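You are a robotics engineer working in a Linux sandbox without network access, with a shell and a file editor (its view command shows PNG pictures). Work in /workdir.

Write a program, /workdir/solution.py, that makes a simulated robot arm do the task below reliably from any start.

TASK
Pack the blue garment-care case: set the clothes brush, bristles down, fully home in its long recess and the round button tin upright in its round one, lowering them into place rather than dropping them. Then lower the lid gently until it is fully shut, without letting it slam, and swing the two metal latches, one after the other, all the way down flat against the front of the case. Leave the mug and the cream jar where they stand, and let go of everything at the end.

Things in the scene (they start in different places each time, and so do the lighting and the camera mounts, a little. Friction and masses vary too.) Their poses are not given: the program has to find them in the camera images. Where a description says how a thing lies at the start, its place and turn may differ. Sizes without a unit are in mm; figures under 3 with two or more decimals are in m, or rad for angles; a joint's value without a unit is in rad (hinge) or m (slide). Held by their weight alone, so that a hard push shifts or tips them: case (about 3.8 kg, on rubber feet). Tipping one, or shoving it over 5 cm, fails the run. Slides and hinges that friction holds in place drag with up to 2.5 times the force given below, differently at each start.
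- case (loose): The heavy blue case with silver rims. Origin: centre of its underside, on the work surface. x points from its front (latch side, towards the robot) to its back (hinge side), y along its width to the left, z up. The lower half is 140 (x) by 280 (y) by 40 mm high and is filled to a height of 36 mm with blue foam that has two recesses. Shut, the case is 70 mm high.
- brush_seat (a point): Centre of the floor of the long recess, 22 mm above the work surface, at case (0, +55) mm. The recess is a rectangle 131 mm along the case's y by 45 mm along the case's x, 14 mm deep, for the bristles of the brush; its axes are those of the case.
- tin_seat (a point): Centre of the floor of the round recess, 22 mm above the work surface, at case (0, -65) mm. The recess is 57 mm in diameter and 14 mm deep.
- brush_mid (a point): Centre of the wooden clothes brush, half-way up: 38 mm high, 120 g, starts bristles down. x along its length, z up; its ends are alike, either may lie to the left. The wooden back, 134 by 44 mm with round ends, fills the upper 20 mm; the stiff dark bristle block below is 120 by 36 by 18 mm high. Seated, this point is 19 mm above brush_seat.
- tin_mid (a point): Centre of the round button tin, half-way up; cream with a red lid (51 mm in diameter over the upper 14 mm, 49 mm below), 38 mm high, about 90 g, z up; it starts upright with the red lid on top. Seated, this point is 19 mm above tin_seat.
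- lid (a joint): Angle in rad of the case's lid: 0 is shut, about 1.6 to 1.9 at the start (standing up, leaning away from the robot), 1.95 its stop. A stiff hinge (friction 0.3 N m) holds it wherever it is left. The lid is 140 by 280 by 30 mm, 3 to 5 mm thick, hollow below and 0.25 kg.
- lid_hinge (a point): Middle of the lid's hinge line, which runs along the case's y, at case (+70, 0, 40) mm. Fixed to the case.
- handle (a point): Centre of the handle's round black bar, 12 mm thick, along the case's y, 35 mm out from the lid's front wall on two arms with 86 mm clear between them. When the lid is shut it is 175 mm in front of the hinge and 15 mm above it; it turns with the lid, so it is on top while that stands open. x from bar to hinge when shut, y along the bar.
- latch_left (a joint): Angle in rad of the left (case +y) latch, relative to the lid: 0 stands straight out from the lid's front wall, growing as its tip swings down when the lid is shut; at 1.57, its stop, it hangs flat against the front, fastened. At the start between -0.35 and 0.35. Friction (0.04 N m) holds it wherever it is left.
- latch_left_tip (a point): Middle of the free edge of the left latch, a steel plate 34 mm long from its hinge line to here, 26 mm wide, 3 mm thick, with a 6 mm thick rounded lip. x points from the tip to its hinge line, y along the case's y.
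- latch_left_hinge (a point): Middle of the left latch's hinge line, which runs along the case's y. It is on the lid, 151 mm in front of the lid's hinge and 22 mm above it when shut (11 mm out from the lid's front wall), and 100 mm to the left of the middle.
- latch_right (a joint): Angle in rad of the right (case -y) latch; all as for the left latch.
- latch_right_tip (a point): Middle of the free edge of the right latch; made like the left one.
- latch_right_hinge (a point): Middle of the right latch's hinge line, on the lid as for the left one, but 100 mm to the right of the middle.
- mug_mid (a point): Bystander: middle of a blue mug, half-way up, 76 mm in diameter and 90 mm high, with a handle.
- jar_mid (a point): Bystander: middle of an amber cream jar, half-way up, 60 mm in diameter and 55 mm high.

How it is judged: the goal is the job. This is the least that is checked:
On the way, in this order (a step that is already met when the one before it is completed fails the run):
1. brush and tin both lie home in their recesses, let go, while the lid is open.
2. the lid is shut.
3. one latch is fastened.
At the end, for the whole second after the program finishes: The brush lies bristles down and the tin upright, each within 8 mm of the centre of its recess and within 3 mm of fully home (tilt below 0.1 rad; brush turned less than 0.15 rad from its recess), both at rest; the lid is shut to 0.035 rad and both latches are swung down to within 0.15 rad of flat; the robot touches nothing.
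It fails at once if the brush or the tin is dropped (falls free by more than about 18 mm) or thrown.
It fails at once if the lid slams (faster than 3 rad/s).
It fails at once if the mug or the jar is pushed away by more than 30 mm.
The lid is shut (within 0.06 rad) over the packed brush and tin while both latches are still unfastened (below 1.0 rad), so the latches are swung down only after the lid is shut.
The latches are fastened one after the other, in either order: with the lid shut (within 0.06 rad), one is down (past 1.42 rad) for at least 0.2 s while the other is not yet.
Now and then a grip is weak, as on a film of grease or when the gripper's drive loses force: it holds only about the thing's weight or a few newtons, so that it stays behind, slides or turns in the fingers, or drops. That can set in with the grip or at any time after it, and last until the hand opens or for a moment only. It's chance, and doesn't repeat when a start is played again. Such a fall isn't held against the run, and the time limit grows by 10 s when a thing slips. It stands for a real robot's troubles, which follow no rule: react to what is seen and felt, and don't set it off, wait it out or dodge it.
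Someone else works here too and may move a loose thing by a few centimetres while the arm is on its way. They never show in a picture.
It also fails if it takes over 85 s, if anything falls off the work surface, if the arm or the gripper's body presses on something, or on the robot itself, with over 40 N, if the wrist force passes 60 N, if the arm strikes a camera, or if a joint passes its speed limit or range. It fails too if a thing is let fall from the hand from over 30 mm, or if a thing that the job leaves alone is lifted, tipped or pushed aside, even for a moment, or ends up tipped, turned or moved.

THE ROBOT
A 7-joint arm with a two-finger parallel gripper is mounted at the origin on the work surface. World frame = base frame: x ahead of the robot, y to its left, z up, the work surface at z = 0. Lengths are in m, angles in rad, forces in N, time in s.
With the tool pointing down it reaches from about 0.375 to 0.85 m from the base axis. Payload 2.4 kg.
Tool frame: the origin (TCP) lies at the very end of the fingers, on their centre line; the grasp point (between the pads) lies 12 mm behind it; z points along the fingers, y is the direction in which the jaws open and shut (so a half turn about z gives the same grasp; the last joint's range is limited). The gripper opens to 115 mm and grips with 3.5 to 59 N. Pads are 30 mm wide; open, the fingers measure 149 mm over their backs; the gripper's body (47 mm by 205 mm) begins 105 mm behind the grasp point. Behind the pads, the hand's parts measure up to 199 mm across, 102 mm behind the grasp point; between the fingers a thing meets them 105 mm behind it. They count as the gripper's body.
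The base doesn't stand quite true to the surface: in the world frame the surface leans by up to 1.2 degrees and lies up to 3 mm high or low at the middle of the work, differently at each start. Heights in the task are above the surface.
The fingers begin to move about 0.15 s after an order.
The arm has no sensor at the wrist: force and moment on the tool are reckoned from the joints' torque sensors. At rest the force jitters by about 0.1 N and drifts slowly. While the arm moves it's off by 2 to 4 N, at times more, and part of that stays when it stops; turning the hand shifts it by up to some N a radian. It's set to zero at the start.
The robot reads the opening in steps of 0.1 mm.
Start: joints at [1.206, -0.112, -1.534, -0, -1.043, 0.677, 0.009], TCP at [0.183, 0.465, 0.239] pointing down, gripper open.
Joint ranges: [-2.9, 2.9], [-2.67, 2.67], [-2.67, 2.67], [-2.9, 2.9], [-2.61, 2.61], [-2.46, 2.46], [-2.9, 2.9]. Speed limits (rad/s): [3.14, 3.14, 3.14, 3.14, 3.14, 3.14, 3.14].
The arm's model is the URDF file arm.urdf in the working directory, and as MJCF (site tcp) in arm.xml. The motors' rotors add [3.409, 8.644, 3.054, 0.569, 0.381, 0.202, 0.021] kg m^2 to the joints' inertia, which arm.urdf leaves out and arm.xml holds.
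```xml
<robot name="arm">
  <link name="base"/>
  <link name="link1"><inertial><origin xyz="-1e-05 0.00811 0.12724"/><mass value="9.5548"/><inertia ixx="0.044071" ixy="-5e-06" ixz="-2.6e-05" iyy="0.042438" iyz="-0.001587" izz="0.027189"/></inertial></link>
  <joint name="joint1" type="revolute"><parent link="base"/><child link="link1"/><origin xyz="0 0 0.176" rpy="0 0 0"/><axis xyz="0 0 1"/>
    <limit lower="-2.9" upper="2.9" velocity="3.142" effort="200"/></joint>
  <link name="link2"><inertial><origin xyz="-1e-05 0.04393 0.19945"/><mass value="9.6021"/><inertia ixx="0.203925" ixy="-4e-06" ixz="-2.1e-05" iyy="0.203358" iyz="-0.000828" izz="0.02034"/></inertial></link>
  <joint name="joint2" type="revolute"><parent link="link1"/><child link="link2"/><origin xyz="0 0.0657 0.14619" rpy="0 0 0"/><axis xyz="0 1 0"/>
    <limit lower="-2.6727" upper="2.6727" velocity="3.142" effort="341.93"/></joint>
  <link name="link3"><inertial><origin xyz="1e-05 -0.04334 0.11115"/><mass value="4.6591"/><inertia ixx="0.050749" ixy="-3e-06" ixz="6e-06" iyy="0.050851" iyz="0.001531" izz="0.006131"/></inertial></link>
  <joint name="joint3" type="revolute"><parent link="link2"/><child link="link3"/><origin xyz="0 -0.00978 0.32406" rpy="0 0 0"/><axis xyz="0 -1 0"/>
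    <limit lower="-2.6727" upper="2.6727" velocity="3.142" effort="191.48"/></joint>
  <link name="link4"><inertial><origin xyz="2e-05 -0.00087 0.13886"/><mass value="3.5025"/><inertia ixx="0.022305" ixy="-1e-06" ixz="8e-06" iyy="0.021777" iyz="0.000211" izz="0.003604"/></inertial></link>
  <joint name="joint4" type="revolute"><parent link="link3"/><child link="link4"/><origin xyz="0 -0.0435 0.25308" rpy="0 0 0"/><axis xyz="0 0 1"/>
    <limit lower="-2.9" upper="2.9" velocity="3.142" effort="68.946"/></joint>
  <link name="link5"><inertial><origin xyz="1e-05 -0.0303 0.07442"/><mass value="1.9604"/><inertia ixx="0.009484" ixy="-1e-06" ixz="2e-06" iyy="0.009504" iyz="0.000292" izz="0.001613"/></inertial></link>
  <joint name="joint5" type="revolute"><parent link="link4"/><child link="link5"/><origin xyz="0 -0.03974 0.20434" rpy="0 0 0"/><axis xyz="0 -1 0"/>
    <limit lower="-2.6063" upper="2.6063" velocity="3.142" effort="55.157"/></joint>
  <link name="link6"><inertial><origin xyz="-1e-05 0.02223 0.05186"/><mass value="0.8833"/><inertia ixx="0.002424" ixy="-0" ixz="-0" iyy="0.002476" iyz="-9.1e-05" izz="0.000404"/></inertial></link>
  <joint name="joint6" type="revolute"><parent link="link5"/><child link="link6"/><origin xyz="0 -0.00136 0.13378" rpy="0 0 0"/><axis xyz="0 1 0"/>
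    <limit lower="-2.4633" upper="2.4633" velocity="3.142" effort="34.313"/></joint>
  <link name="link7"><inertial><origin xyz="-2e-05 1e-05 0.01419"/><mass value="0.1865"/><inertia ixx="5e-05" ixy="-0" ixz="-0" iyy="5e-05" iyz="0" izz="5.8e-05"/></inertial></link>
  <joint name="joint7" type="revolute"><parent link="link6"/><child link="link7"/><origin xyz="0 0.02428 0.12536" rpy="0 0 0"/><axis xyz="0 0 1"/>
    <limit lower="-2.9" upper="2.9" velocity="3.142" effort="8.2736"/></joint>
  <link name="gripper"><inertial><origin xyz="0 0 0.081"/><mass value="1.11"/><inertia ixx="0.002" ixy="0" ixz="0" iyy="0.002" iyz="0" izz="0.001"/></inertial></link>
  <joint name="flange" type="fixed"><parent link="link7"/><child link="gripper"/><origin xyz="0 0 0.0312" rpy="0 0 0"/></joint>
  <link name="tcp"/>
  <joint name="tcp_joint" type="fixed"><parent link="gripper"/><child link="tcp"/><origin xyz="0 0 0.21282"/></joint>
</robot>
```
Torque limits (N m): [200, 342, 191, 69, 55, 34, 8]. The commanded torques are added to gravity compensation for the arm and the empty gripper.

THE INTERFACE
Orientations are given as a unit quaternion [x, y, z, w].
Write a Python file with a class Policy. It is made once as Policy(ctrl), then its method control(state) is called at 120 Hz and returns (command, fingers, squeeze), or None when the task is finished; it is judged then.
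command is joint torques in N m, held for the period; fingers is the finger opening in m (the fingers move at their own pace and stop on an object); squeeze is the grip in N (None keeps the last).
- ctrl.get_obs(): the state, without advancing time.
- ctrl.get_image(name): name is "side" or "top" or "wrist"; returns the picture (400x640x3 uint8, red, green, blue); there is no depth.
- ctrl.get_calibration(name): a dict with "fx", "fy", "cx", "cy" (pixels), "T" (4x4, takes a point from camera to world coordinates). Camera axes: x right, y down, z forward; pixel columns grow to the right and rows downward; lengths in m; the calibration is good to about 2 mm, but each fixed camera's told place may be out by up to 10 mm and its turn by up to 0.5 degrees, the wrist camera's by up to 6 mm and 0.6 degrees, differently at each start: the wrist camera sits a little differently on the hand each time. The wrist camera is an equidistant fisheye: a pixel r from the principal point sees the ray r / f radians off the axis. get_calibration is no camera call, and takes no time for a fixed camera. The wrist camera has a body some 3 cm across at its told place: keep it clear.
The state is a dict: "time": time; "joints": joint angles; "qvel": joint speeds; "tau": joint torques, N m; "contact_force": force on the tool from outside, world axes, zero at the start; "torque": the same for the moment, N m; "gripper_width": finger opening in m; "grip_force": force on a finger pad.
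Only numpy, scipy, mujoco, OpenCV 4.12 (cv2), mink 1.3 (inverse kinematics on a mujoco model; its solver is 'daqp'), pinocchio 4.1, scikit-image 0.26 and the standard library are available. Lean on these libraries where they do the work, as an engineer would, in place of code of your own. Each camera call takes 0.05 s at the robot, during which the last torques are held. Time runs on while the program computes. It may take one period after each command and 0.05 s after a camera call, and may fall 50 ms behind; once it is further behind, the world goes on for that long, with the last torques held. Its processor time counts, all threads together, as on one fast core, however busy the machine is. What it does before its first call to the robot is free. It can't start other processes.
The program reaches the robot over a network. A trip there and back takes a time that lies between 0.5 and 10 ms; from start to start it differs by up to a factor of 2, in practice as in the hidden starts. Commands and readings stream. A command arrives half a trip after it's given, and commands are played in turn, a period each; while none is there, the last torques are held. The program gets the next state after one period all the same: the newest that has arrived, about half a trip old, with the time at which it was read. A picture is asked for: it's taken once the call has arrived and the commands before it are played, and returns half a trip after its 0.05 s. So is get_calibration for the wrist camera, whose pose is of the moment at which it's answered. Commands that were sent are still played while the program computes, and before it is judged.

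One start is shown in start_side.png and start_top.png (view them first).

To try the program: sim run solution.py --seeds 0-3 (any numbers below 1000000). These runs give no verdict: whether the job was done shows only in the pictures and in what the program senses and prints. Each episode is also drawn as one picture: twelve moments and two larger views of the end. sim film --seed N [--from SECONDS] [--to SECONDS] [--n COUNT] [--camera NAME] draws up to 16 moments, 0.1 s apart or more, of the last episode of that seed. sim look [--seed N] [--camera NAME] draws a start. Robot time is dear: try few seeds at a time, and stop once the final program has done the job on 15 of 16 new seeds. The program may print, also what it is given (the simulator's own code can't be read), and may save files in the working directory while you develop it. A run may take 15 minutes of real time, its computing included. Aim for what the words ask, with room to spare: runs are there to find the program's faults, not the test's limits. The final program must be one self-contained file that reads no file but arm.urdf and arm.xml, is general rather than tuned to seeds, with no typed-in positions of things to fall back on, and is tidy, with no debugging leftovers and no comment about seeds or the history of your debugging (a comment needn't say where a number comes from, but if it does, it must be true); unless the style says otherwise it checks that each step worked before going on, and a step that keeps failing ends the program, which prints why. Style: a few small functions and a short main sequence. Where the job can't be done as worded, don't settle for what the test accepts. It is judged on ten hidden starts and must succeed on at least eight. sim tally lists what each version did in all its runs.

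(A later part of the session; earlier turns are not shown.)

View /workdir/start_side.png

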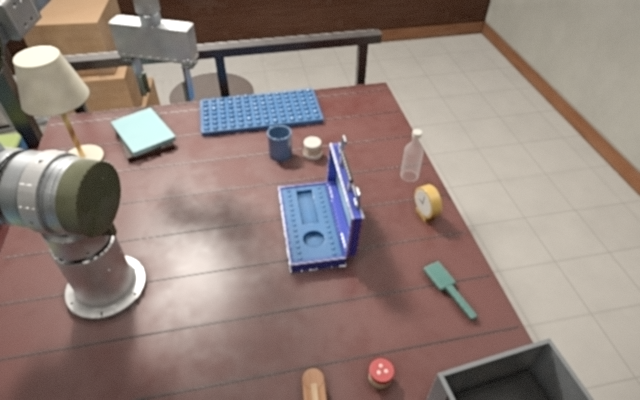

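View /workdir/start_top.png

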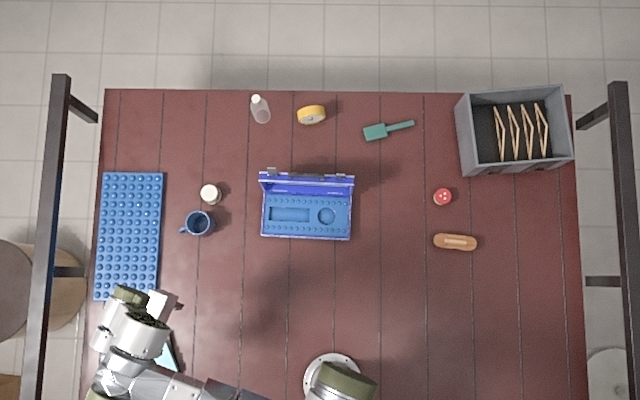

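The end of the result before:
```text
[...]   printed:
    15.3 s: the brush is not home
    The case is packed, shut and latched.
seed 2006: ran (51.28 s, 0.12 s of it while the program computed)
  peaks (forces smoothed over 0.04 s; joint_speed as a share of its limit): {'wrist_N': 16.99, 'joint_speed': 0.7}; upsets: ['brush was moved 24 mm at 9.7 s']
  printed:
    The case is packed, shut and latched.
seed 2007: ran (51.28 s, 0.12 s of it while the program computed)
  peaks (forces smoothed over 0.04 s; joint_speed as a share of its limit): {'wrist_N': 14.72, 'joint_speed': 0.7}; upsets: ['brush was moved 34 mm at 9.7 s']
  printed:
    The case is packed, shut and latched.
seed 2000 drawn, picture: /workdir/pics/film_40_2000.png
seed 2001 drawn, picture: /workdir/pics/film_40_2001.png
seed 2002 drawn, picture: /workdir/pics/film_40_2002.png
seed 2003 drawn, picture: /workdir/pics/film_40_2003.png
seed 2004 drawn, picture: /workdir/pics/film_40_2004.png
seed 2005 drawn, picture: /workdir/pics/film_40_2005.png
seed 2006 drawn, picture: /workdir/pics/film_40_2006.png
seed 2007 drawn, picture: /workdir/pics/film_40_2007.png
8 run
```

```bash
cd /workdir; sim run solution.py --seeds 2008-2015
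```

```bash
cd /workdir; sim film --seed 2005 --from 11 --to 16 --n 12 --camera wrist; sim film --seed 2001 --from 28 --to 50 --n 16 --camera side
```

```text
seed 2008: ran (52.16 s, 0.12 s of it while the program computed)
  peaks (forces smoothed over 0.04 s; joint_speed as a share of its limit): {'wrist_N': 14.76, 'joint_speed': 0.8}
  printed:
    The case is packed, shut and latched.
seed 2009: ran (52.27 s, 0.12 s of it while the program computed)
  peaks (forces smoothed over 0.04 s; joint_speed as a share of its limit): {'wrist_N': 16.39, 'joint_speed': 0.71}; upsets: ['brush was moved 31 mm at 9.7 s']
  printed:
    The case is packed, shut and latched.
seed 2010: ran (52.02 s, 0.12 s of it while the program computed)
  peaks (forces smoothed over 0.04 s; joint_speed as a share of its limit): {'wrist_N': 13.72, 'joint_speed': 0.78}
  printed:
    The case is packed, shut and latched.
seed 2011: ran (51.74 s, 0.12 s of it while the program computed)
  peaks (forces smoothed over 0.04 s; joint_speed as a share of its limit): {'wrist_N': 14.81, 'joint_speed': 0.71}; upsets: ['brush was moved 30 mm at 9.8 s']
  printed:
    The case is packed, shut and latched.
seed 2012: ran (51.94 s, 0.12 s of it while the program computed)
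  peaks (forces smoothed over 0.04 s; joint_speed as a share of its limit): {'wrist_N': 14.83, 'joint_speed': 0.71}
  printed:
    The case is packed, shut and latched.
seed 2013: ran (50.33 s, 0.12 s of it while the program computed)
  peaks (forces smoothed over 0.04 s; joint_speed as a share of its limit): {'wrist_N': 16.85, 'joint_speed': 0.71}; upsets: ['brush was moved 24 mm at 1.8 s']
  printed:
    The case is packed, shut and latched.
seed 2014: ran (51.86 s, 0.12 s of it while the program computed)
  peaks (forces smoothed over 0.04 s; joint_speed as a share of its limit): {'wrist_N': 13.9, 'joint_speed': 0.74}; upsets: ['brush was moved 28 mm at 9.3 s']
  printed:
    The case is packed, shut and latched.
seed 2015: ran (52.3 s, 0.12 s of it while the program computed)
  peaks (forces smoothed over 0.04 s; joint_speed as a share of its limit): {'wrist_N': 15.2, 'joint_speed': 0.71}; upsets: ['brush was moved 31 mm at 9.8 s']
  printed:
    The case is packed, shut and latched.
seed 2008 drawn, picture: /workdir/pics/film_48_2008.png
seed 2009 drawn, picture: /workdir/pics/film_48_2009.png
seed 2010 drawn, picture: /workdir/pics/film_48_2010.png
seed 2011 drawn, picture: /workdir/pics/film_48_2011.png
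seed 2012 drawn, picture: /workdir/pics/film_48_2012.png
seed 2013 drawn, picture: /workdir/pics/film_48_2013.png
seed 2014 drawn, picture: /workdir/pics/film_48_2014.png
seed 2015 drawn, picture: /workdir/pics/film_48_2015.png
8 run
```

```text
picture: /workdir/pics/part_0_2005.png
picture: /workdir/pics/part_1_2001.png
```

```bash
cd /workdir; cat > dev/ends.py <<'E'
import cv2,numpy as np,glob,subprocess
E=[];P=[]
for s in range(2000,2016):
    im=cv2.imread(glob.glob(f'pics/film_*_{s}.png')[0])
    a=cv2.resize(im[830:1020,110:330],None,fx=2.1,fy=2.1,interpolation=cv2.INTER_CUBIC); cv2.putText(a,str(s),(5,20),0,.7,(0,255,0),2); E.append(a)
    t=33 if s==2005 else 30
    o=subprocess.run(f'sim film --seed {s} --from {t} --to {t+.5} --n 2 --camera wrist',shell=True,capture_output=True,text=True).stdout.split()[-1]
    p=cv2.imread(o); P.append(p); 
print(P[0].shape)
cv2.imwrite('m.png',np.vstack([np.hstack(E[k:k+4]) for k in range(0,16,4)]))
w=P[0].shape[1]
cv2.imwrite('m2.png',np.vstack([np.hstack([cv2.resize(p,(900,int(900*p.shape[0]/w))) for p in P[k:k+2]]) for k in range(0,16,2)]))
E
python dev/ends.py
```

View /workdir/m.png

View /workdir/m2.png

View /workdir/pics/part_0_2005.png

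View /workdir/pics/part_1_2001.png

```text
(450, 1200, 3)
```

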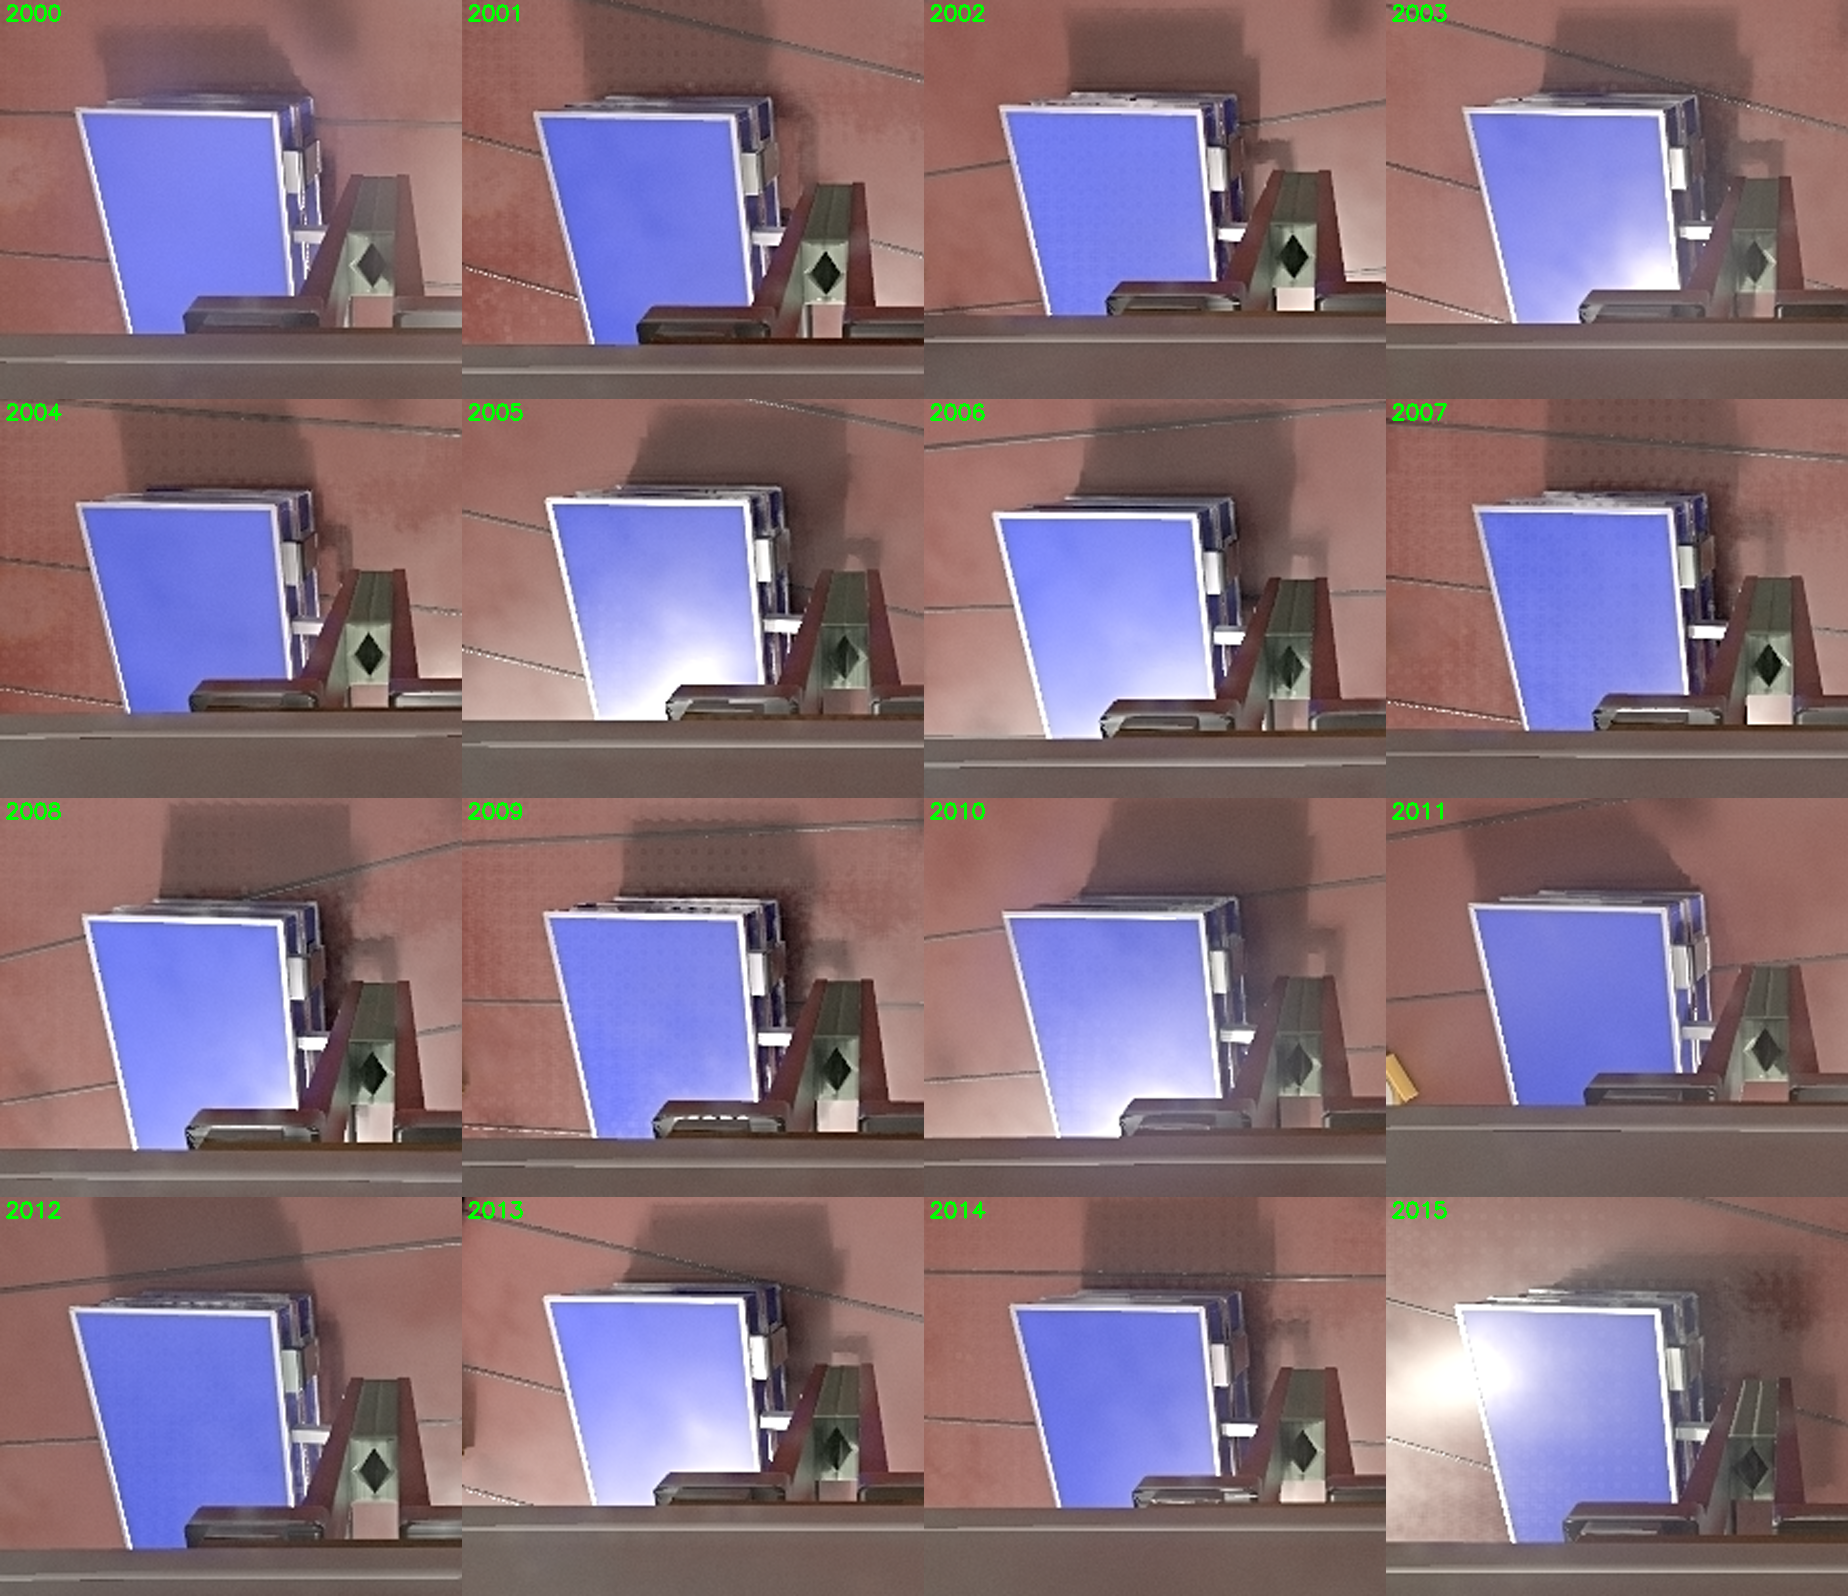

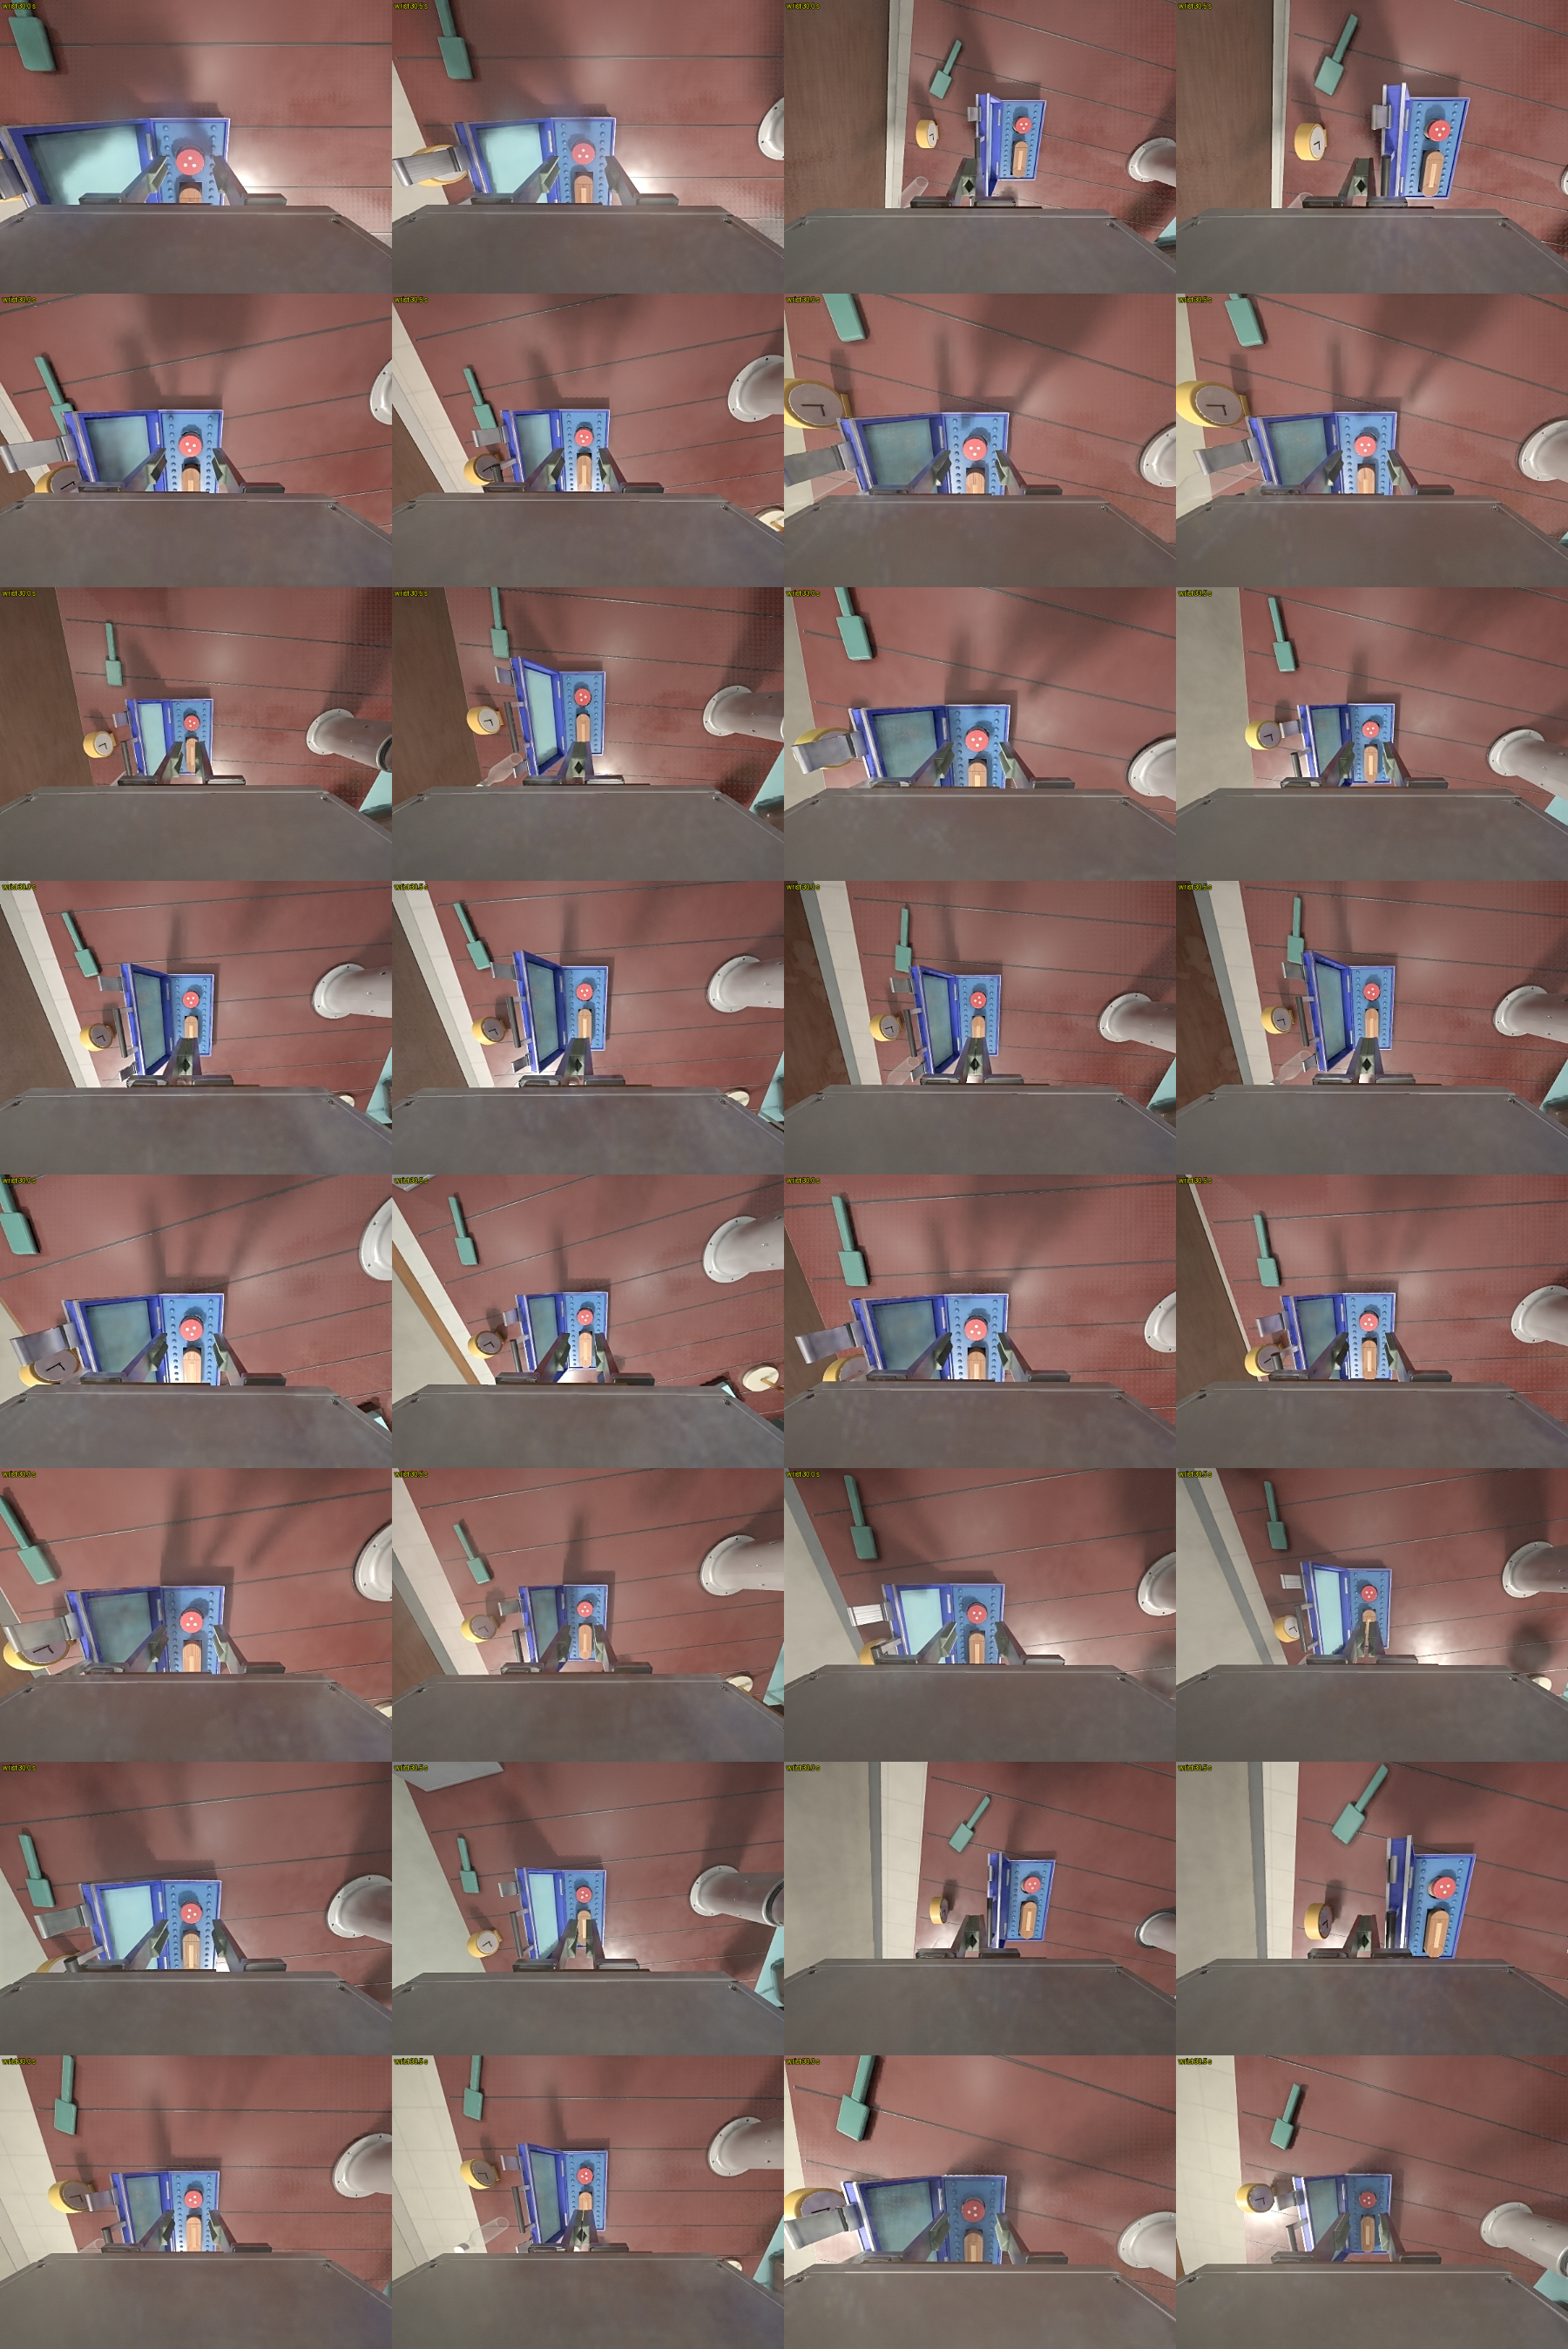

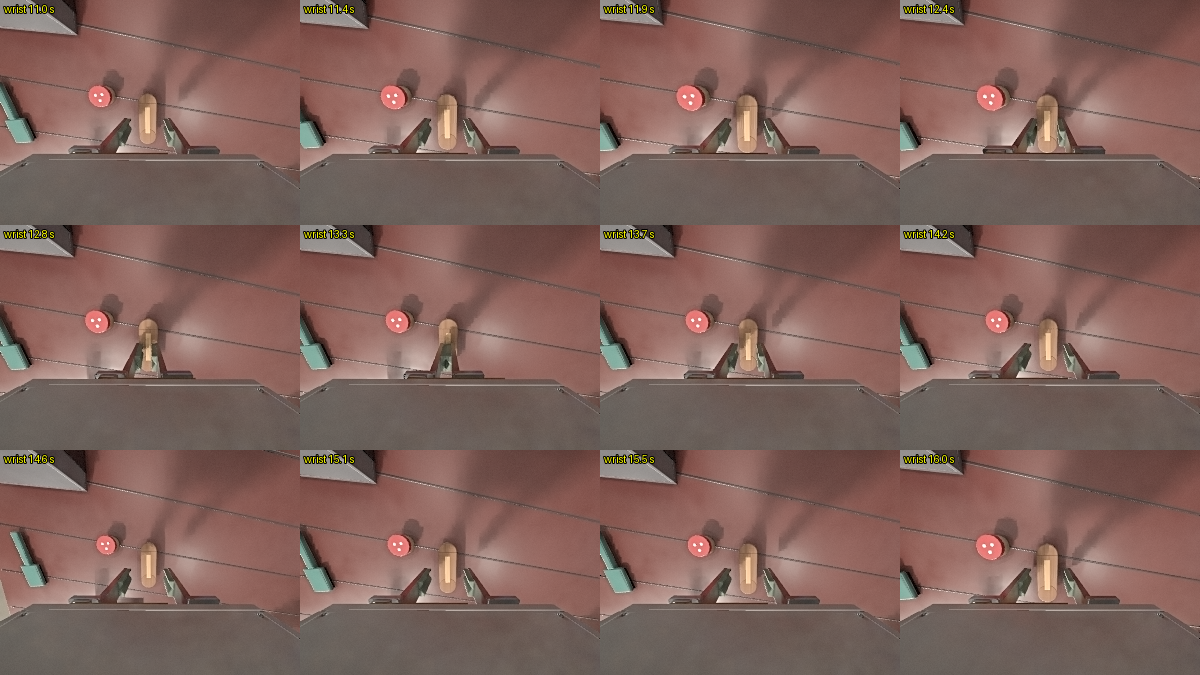

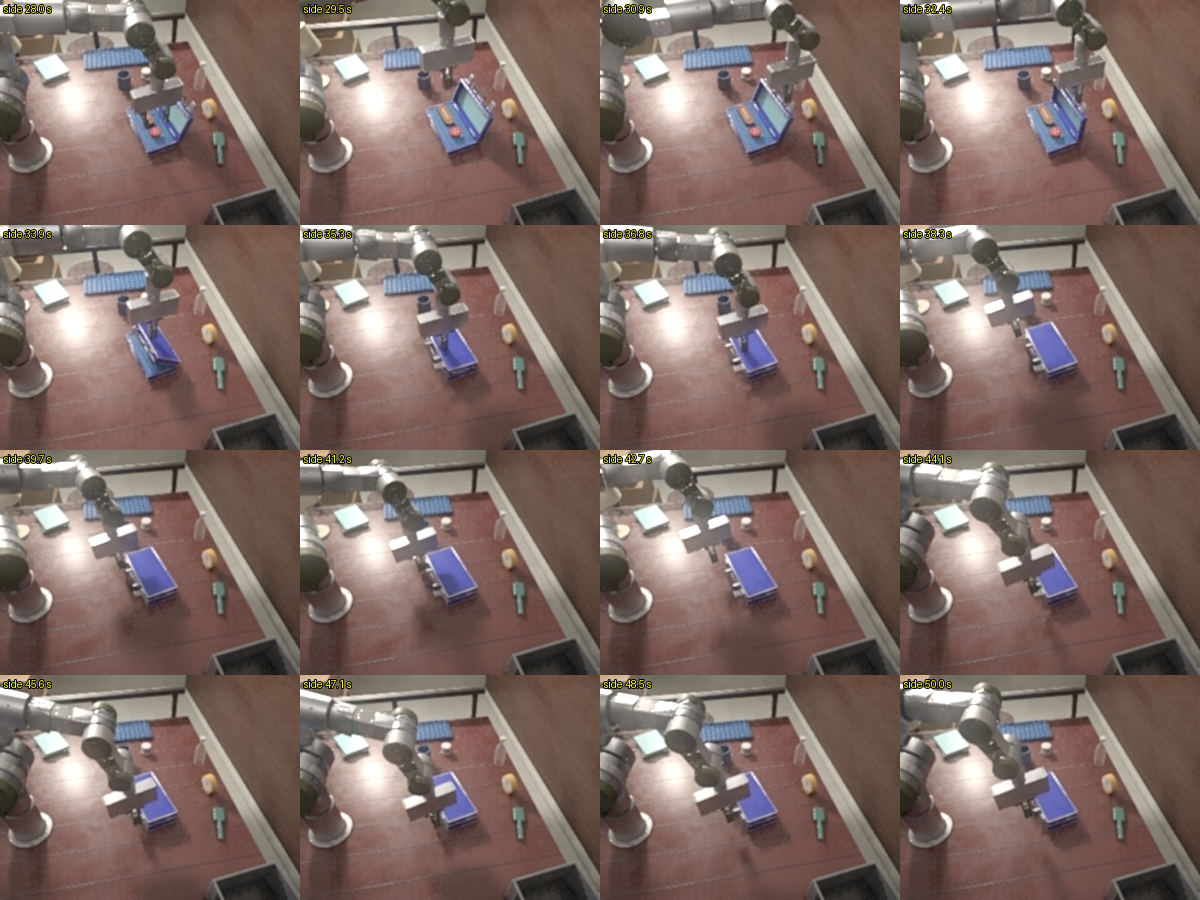

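```bash
cd /workdir; python -c "
import cv2,numpy as np,glob
E=[cv2.resize(cv2.imread(glob.glob(f'pics/film_*_{s}.png')[0])[835:975,730:970],None,fx=2,fy=2,interpolation=cv2.INTER_CUBIC) for s in range(2000,2016)]
cv2.imwrite('m.png',np.vstack([np.hstack(E[k:k+4]) for k in range(0,16,4)]))"; sim tally
```

View /workdir/m.png

```text
version 1, dev/p0.py: 2 runs, on seeds 0-1; peak wrist force 2 N, highest fall 0 mm, largest shift of a thing to be left alone 0 mm
version 2, dev/run.py: 2 runs, on seeds 1-2; peak wrist force 0 N, highest fall 0 mm, largest shift of a thing to be left alone 0 mm
version 3, dev/run.py: 2 runs, on seeds 1-2; peak wrist force 4 N, highest fall 0 mm, largest shift of a thing to be left alone 0 mm
version 4, dev/run.py: 1 runs, on seeds 2; peak wrist force 35 N, highest fall 1 mm, largest shift of a thing to be left alone 0 mm
version 5, dev/run.py: 2 runs, on seeds 2-3; peak wrist force 16 N, highest fall 0 mm, largest shift of a thing to be left alone 0 mm
version 6, dev/run.py: 4 runs, on seeds 3-6; peak wrist force 43 N, highest fall 0 mm, largest shift of a thing to be left alone 0 mm
version 7, dev/run.py: 8 runs, on seeds 7-14; peak wrist force 17 N, highest fall 0 mm, largest shift of a thing to be left alone 0 mm
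version 8, dev/run.py: 6 runs, on seeds 14-19; peak wrist force 8 N, highest fall 32 mm, largest shift of a thing to be left alone 0 mm
version 9, dev/run.py: 5 runs, on seeds 107,113,122,125,138; peak wrist force 17 N, highest fall 0 mm, largest shift of a thing to be left alone 0 mm
version 10, solution.py as it stands: 16 runs, on seeds 2000-2015; peak wrist force 17 N, highest fall 0 mm, largest shift of a thing to be left alone 0 mm
```

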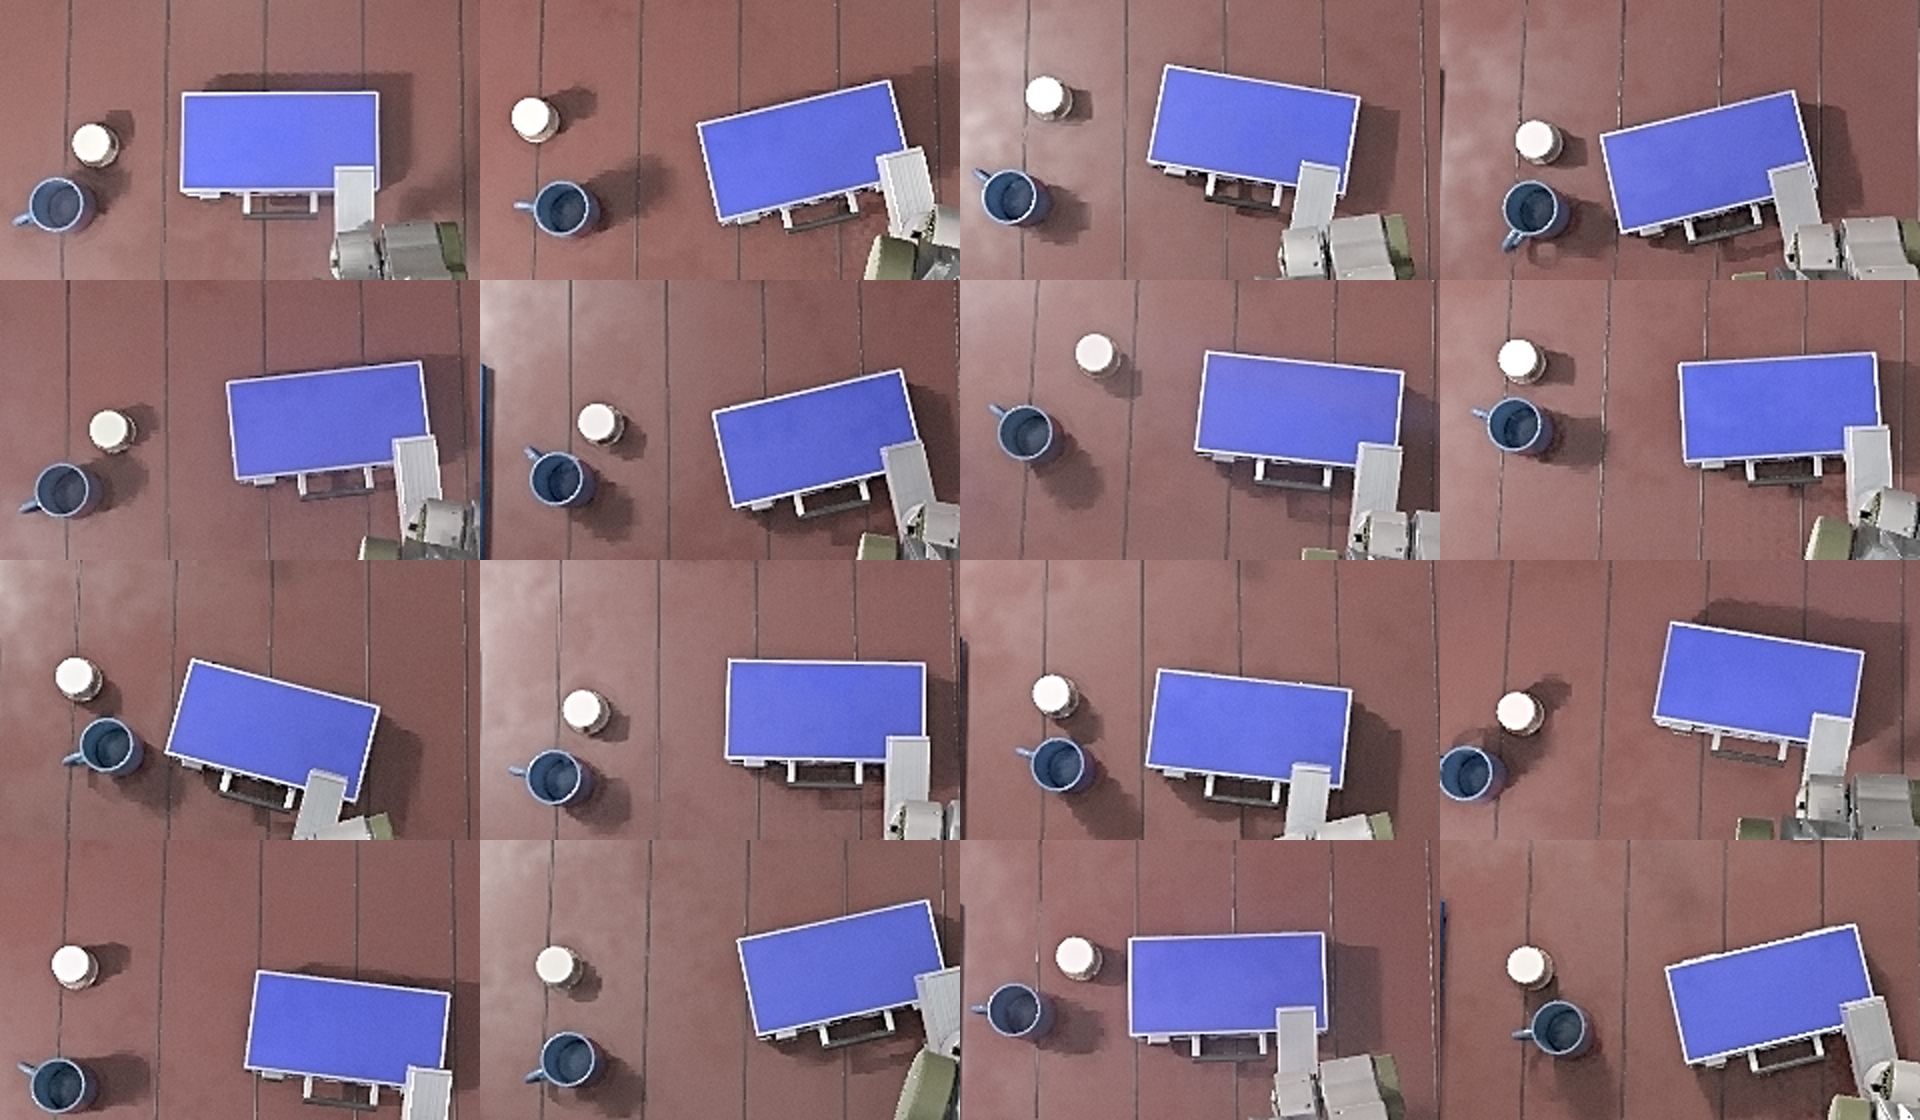

